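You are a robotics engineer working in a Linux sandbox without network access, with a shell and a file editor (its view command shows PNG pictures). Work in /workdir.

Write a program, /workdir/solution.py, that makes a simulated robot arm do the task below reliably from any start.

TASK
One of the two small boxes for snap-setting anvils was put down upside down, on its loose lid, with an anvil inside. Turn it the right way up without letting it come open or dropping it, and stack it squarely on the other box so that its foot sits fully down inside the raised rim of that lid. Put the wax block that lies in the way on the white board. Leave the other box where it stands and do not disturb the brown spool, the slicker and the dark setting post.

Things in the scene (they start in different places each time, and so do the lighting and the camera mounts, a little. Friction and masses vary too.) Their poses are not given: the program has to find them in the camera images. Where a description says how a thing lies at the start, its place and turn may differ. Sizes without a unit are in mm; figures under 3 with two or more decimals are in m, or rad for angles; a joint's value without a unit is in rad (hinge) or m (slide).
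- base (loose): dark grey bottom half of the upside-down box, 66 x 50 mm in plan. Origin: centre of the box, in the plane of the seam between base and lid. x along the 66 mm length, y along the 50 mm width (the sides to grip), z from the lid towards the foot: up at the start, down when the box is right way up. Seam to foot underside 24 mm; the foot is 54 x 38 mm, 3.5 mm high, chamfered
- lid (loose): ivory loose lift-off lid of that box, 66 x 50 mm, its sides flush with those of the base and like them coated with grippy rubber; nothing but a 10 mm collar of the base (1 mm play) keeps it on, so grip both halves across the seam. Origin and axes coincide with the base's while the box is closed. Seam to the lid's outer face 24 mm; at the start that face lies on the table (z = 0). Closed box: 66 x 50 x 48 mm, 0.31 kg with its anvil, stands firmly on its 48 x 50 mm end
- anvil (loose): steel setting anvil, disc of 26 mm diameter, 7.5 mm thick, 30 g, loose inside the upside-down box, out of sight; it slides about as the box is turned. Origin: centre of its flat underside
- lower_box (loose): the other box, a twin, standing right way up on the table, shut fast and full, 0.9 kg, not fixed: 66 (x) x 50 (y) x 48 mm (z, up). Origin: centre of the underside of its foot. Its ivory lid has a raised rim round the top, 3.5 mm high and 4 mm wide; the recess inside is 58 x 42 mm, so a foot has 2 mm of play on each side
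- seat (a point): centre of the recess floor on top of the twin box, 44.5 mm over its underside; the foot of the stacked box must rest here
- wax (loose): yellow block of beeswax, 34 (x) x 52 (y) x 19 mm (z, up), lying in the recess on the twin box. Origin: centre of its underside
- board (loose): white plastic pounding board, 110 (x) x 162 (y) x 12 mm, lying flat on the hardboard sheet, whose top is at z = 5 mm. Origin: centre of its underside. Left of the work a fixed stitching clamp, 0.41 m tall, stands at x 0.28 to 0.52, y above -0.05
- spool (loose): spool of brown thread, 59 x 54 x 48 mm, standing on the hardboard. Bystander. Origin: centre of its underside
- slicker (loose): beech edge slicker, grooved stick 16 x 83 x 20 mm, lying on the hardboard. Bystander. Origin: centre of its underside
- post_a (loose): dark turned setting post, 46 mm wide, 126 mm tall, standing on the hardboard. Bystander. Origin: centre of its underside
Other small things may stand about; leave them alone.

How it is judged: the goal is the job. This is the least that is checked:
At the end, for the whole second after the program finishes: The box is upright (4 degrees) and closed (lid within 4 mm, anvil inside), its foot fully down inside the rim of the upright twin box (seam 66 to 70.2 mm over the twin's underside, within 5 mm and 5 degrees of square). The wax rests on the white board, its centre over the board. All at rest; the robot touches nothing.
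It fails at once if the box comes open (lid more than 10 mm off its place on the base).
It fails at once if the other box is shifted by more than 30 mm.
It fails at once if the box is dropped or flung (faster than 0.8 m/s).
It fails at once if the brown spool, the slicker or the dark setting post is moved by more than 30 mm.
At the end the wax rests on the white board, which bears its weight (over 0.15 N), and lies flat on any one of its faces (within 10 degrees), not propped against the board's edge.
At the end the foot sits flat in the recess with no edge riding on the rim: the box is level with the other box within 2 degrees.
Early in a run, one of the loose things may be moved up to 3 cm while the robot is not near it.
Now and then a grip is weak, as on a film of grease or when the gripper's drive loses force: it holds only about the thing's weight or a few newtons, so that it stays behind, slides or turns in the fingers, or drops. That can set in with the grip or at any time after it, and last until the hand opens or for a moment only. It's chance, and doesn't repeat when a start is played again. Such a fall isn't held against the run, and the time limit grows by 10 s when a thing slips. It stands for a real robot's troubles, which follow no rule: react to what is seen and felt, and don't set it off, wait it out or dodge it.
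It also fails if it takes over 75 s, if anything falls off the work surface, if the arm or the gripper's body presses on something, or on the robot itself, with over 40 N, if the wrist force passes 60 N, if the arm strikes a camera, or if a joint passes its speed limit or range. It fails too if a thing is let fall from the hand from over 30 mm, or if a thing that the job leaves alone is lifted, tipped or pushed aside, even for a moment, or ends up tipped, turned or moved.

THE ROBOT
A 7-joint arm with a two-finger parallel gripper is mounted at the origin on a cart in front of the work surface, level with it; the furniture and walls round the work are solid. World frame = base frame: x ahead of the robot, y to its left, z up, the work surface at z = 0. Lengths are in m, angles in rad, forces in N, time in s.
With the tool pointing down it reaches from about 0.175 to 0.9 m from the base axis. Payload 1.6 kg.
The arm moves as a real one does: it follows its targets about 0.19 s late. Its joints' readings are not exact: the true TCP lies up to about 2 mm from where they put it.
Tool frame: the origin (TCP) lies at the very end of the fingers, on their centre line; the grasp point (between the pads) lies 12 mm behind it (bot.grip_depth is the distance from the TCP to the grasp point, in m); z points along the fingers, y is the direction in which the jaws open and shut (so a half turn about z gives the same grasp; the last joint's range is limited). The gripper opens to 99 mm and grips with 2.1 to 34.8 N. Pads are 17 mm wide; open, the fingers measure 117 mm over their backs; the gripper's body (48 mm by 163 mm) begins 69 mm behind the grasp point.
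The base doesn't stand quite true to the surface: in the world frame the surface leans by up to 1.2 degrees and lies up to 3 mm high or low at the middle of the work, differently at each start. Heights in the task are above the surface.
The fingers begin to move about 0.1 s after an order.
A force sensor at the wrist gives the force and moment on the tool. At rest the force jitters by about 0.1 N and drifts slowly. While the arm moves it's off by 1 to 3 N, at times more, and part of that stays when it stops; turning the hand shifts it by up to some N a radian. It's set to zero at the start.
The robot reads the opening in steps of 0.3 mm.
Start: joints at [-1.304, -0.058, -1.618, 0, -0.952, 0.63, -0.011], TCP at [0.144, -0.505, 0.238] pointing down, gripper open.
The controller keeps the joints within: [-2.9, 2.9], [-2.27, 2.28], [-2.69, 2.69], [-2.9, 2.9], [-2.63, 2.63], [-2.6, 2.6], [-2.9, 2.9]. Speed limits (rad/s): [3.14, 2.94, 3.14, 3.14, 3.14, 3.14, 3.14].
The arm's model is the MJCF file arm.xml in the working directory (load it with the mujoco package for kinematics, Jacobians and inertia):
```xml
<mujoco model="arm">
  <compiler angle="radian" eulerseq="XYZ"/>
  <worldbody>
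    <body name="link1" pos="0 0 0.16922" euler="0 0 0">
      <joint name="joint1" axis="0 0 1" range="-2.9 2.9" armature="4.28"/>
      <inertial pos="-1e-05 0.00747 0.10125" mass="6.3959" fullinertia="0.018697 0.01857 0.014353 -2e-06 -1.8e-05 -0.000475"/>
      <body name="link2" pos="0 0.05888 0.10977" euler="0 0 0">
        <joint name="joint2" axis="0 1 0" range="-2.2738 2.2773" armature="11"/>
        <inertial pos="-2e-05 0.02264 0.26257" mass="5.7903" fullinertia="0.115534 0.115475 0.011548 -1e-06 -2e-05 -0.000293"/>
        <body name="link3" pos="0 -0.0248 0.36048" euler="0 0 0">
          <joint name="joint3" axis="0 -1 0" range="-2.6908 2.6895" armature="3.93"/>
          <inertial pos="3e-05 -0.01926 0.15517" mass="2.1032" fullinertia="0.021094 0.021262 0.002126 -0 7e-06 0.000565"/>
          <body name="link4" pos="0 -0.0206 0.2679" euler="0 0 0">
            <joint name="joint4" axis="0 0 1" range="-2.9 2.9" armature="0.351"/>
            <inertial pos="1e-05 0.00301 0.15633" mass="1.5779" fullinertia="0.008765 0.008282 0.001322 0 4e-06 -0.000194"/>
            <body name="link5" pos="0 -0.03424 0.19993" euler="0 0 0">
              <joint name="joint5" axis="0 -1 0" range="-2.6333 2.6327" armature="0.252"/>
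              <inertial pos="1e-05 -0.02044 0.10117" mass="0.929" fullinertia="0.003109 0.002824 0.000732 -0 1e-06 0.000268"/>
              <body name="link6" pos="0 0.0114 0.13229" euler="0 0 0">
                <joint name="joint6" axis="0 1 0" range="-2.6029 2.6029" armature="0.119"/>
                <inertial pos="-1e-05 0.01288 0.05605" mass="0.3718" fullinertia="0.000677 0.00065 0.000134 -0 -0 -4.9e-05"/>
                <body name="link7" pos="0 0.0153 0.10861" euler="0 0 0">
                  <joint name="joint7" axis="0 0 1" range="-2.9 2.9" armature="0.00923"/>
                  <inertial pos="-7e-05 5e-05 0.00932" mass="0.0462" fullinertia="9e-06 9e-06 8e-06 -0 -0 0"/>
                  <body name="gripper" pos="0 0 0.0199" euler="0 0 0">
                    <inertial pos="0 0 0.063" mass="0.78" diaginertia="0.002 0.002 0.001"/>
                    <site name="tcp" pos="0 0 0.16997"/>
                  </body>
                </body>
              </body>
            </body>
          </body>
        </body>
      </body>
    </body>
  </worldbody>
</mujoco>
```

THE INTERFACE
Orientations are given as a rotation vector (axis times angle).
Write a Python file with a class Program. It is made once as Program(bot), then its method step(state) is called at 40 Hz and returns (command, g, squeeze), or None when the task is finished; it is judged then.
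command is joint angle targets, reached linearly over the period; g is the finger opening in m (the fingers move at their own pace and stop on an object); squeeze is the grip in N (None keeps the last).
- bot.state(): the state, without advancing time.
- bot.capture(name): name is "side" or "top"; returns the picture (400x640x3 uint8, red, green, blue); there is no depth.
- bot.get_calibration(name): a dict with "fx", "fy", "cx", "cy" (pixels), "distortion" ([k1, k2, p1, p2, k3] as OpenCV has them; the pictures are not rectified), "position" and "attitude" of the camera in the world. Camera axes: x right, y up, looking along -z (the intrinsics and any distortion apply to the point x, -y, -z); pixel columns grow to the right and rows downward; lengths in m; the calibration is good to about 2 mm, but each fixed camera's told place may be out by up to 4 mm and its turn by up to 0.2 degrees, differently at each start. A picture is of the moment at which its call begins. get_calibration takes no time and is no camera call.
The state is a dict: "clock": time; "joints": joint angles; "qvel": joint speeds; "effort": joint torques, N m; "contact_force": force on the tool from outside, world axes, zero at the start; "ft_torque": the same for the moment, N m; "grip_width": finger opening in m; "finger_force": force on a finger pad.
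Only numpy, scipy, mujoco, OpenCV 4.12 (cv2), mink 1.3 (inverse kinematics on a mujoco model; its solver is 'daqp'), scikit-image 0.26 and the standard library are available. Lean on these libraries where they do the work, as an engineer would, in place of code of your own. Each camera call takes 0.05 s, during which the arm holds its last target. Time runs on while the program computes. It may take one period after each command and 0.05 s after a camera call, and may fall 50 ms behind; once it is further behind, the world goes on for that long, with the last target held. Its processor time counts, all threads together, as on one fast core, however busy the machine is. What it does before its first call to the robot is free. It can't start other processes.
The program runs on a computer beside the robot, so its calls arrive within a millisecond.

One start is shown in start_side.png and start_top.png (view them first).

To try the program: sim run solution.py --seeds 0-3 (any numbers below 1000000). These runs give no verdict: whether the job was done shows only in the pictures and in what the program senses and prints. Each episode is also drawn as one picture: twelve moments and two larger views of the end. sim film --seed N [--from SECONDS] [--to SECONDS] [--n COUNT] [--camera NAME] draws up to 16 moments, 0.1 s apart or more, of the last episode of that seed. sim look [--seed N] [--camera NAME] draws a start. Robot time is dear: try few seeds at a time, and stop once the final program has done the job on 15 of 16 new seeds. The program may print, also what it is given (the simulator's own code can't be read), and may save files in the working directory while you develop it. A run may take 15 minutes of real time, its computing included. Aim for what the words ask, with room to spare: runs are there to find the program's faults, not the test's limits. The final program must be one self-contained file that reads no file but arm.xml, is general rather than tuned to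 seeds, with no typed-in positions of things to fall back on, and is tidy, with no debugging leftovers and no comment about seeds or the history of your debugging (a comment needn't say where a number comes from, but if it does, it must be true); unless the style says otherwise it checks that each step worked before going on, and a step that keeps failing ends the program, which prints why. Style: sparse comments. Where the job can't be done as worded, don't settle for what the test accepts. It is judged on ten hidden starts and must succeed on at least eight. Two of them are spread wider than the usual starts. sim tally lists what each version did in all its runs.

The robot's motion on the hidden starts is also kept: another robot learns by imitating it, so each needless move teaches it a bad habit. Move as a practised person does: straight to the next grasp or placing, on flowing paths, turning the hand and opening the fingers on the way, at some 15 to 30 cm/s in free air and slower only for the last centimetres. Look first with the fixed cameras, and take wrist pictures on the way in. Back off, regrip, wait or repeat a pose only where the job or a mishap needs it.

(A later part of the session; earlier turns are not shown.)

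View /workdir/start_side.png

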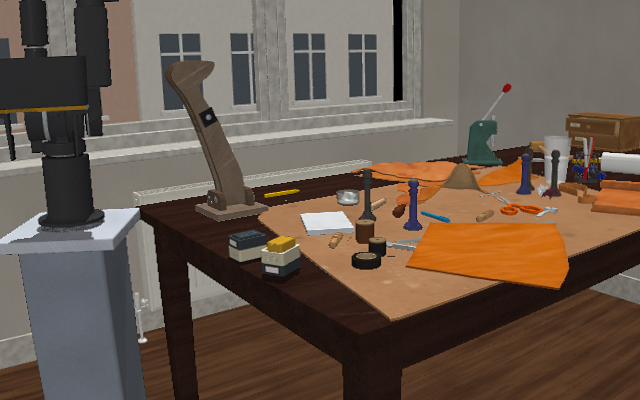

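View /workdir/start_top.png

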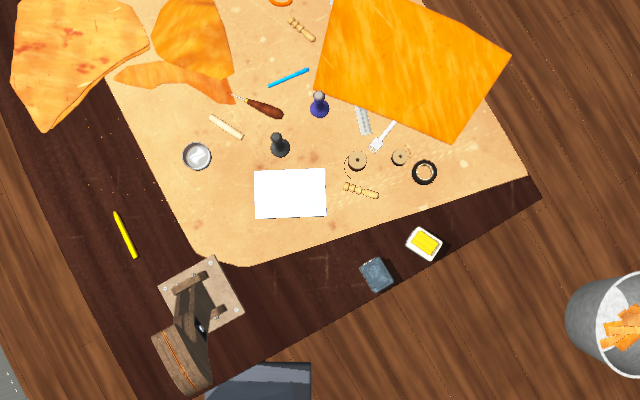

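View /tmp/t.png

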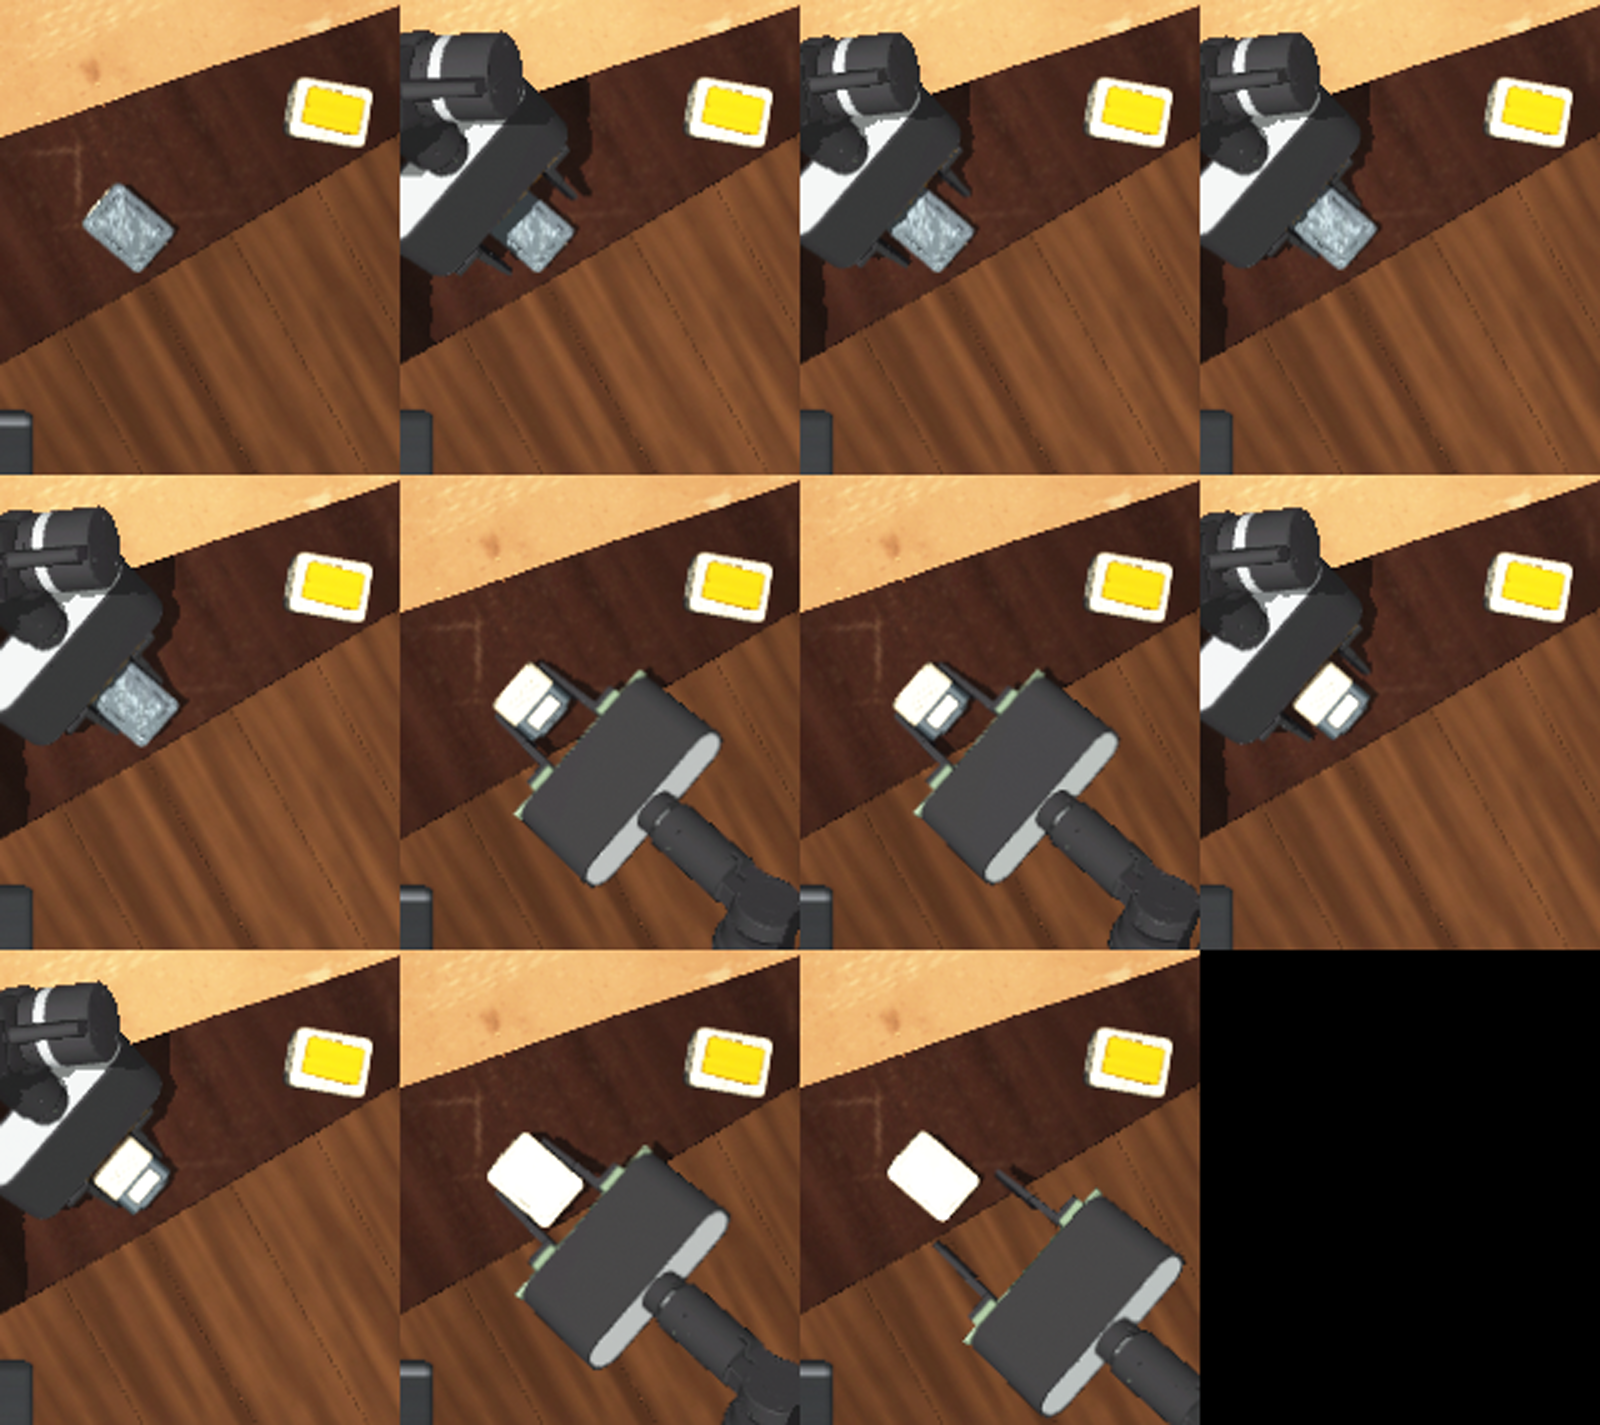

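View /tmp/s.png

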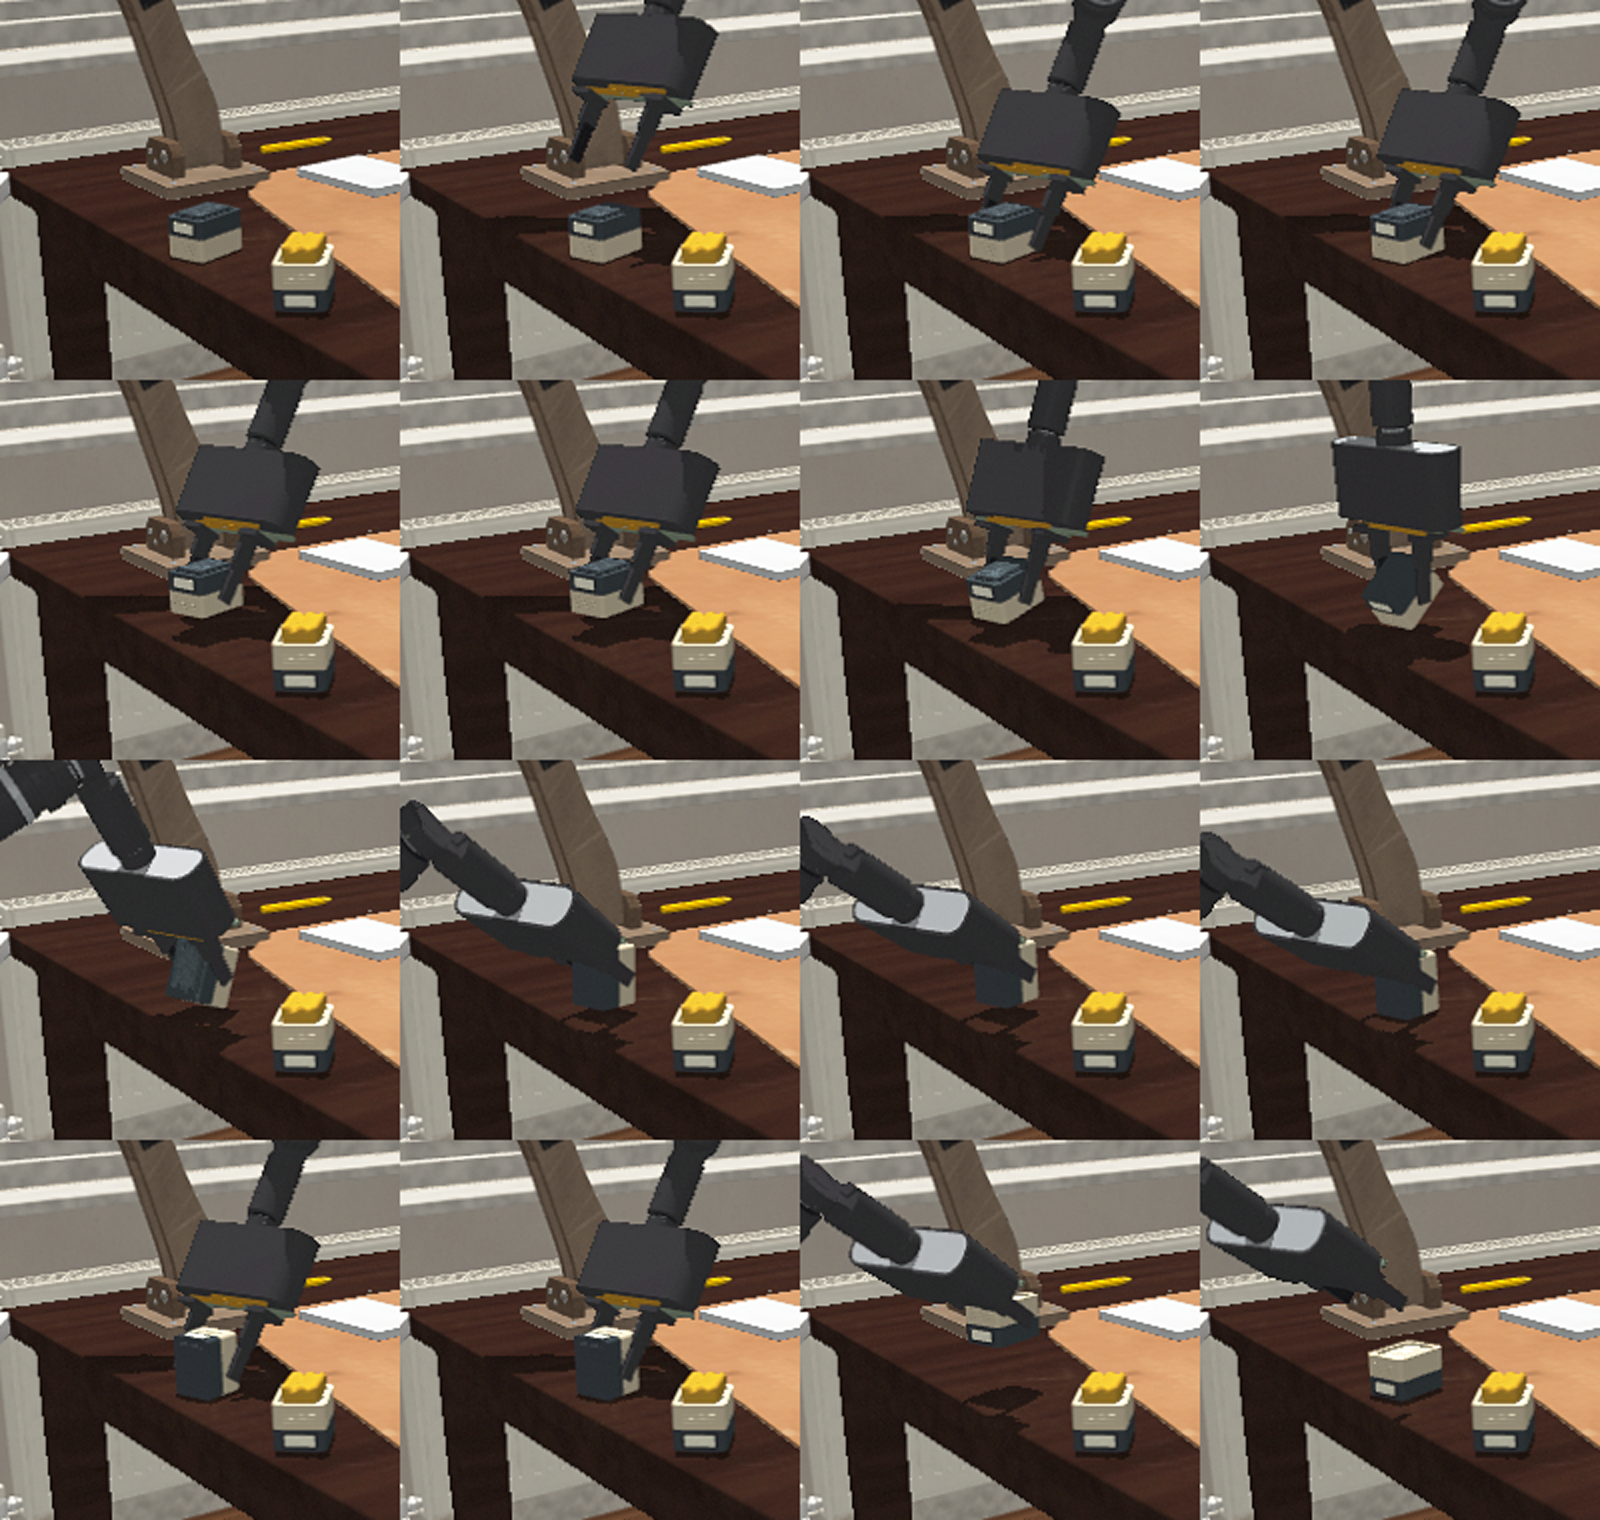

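```bash
cd /workdir; cat > dev/lag.py <<'E'
import pickle,numpy as np
log,pics=pickle.load(open('dev/exp1.pkl','rb'))
t=np.array([l[0]['clock'] for l in log]);Q=np.array([l[0]['joints'] for l in log]);C=np.array([l[1] for l in log])
for a,b in((0,2.4),(11.6,13.6),(16,18.2),(20.4,22)):
  s=(t>a)&(t<b);o=[]
  for j in range(7):
    L=np.arange(.05,.3,.002);e=[np.std(Q[s,j]-np.interp(t[s]-l,t+.025,C[:,j])) for l in L];o.append((round(L[np.argmin(e)],3),round(min(e)*1e3,1),round(np.ptp(C[s,j]),2)))
  print(np.array(o).T)
print(C[::60].round(2))
s=(t>11.6)&(t<13.8);print(((Q[s]-np.array([np.interp(t[s]-.17,t+.025,C[:,j]) for j in range(7)]).T)*1e3).round(1)[::4])
E
python dev/lag.py; python -c "
import pickle,cv2,numpy as np
log,pics=pickle.load(open('dev/exp1.pkl','rb'))
T=[p[2] for p in pics if p[0]=='top'];S=[p[2] for p in pics if p[0]=='side']
g=lambda a:(255*(a/255.)**.6).astype('u1')[...,::-1]
a=np.hstack([T[-1][270:400,330:470],S[7][130:260,170:310]]);b=np.hstack([S[1][100:230,180:320],S[8][150:280,140:280]])
cv2.imwrite('/tmp/a.png',cv2.resize(g(np.vstack([a,b])),None,fx=5,fy=5,interpolation=cv2.INTER_NEAREST))
cv2.imwrite('/tmp/b.png',g(np.vstack([np.hstack([T[1],S[1]]),np.hstack([T[6],S[11]])])))"
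```

View /tmp/a.png

View /tmp/b.png

```text
[[ 0.184  0.186  0.184  0.182  0.188  0.184  0.182]
 [ 6.6    4.5    6.     6.4    2.5    5.1   16.6  ]
 [ 1.12   0.56   0.38   0.52   0.14   0.2    2.22 ]]
[[ 0.182  0.186  0.184  0.182  0.184  0.182  0.182]
 [ 7.3    4.4    3.    14.2    3.6    6.7   16.7  ]
 [ 0.96   0.3    0.18   1.37   0.14   0.2    1.49 ]]
[[ 0.182  0.186  0.186  0.182  0.188  0.182  0.182]
 [ 5.9    3.3    2.    12.1    3.     5.6   12.5  ]
 [ 0.96   0.28   0.18   1.36   0.12   0.21   1.4  ]]
[[0.176 0.172 0.172 0.174 0.178 0.178 0.178]
 [0.9   0.9   0.7   0.9   1.3   1.5   1.5  ]
 [0.08  0.12  0.06  0.05  0.08  0.09  0.09 ]]
[[-1.3  -0.06 -1.62  0.   -0.95  0.63 -0.01]
 [-0.25  0.13 -1.8  -0.52 -0.84  0.62  2.07]
 [-0.18  0.35 -1.68 -0.52 -0.89  0.58  2.25]
 [-0.18  0.41 -1.69 -0.52 -0.87  0.54  2.29]
 [-0.18  0.36 -1.68 -0.52 -0.89  0.56  2.26]
 [-1.12  0.37 -1.83  0.81 -0.87  0.58  0.84]
 [-1.14  0.43 -1.82  0.84 -0.9   0.58  0.8 ]
 [-1.14  0.44 -1.81  0.85 -0.9   0.58  0.79]
 [-0.2   0.37 -1.71 -0.51 -0.85  0.56  2.26]
 [-0.18  0.39 -1.69 -0.52 -0.86  0.56  2.28]
 [-0.19  0.35 -1.69 -0.51 -0.89  0.56  2.25]
 [-1.15  0.33 -1.82  0.84 -0.92  0.62  0.86]
 [-1.14  0.44 -1.81  0.85 -0.9   0.58  0.79]
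 [-1.16  0.43 -1.81  0.84 -0.91  0.58  0.8 ]]
[[ -0.2   0.2   0.1   0.5  -0.2   0.   -0.2]
 [  0.    0.2   0.1   0.1  -0.1  -0.2   0.2]
 [  1.2  -0.5  -0.6  -2.1   0.8  -1.9   2.7]
 [  2.3  -1.1  -1.3  -4.6   1.9  -3.6   5.7]
 [  3.   -0.6  -1.2  -6.    2.2  -3.6   7.7]
 [  2.6   2.1   0.1  -6.1   1.6  -1.5   8.3]
 [  1.2   6.2   1.9  -5.5  -0.1   2.2   7.9]
 [ -1.8   9.8   3.5  -3.2  -2.8   7.1   5. ]
 [ -7.   11.1   4.2   3.2  -5.9  12.   -2.9]
 [-14.2   9.1   2.4  15.7  -8.2  14.5 -17.7]
 [-21.1   3.7   0.3  30.6  -8.2  10.9 -35. ]
 [-24.7  -3.6  -2.   40.4  -4.1   4.  -45.9]
 [-24.2  -9.7  -4.6  41.4  -0.4  -3.8 -46.7]
 [-20.6 -13.1  -7.   36.1   3.1  -9.5 -40.4]
 [-15.8 -13.6  -8.3  28.6   5.3 -11.8 -31.3]
 [-11.  -11.9  -8.2  20.9   6.2 -11.2 -22.3]
 [ -6.7  -8.8  -6.8  13.7   5.5  -8.  -14.1]
 [ -3.7  -6.   -4.5   6.7   4.6  -2.7  -6.7]
 [ -2.3  -4.5  -2.3   2.6   2.3  -0.8  -2.4]
 [ -1.7  -3.7  -1.3   1.    1.   -0.4  -0.8]
 [ -0.8  -1.4  -0.5   0.2   0.2  -0.1  -0.1]]
```

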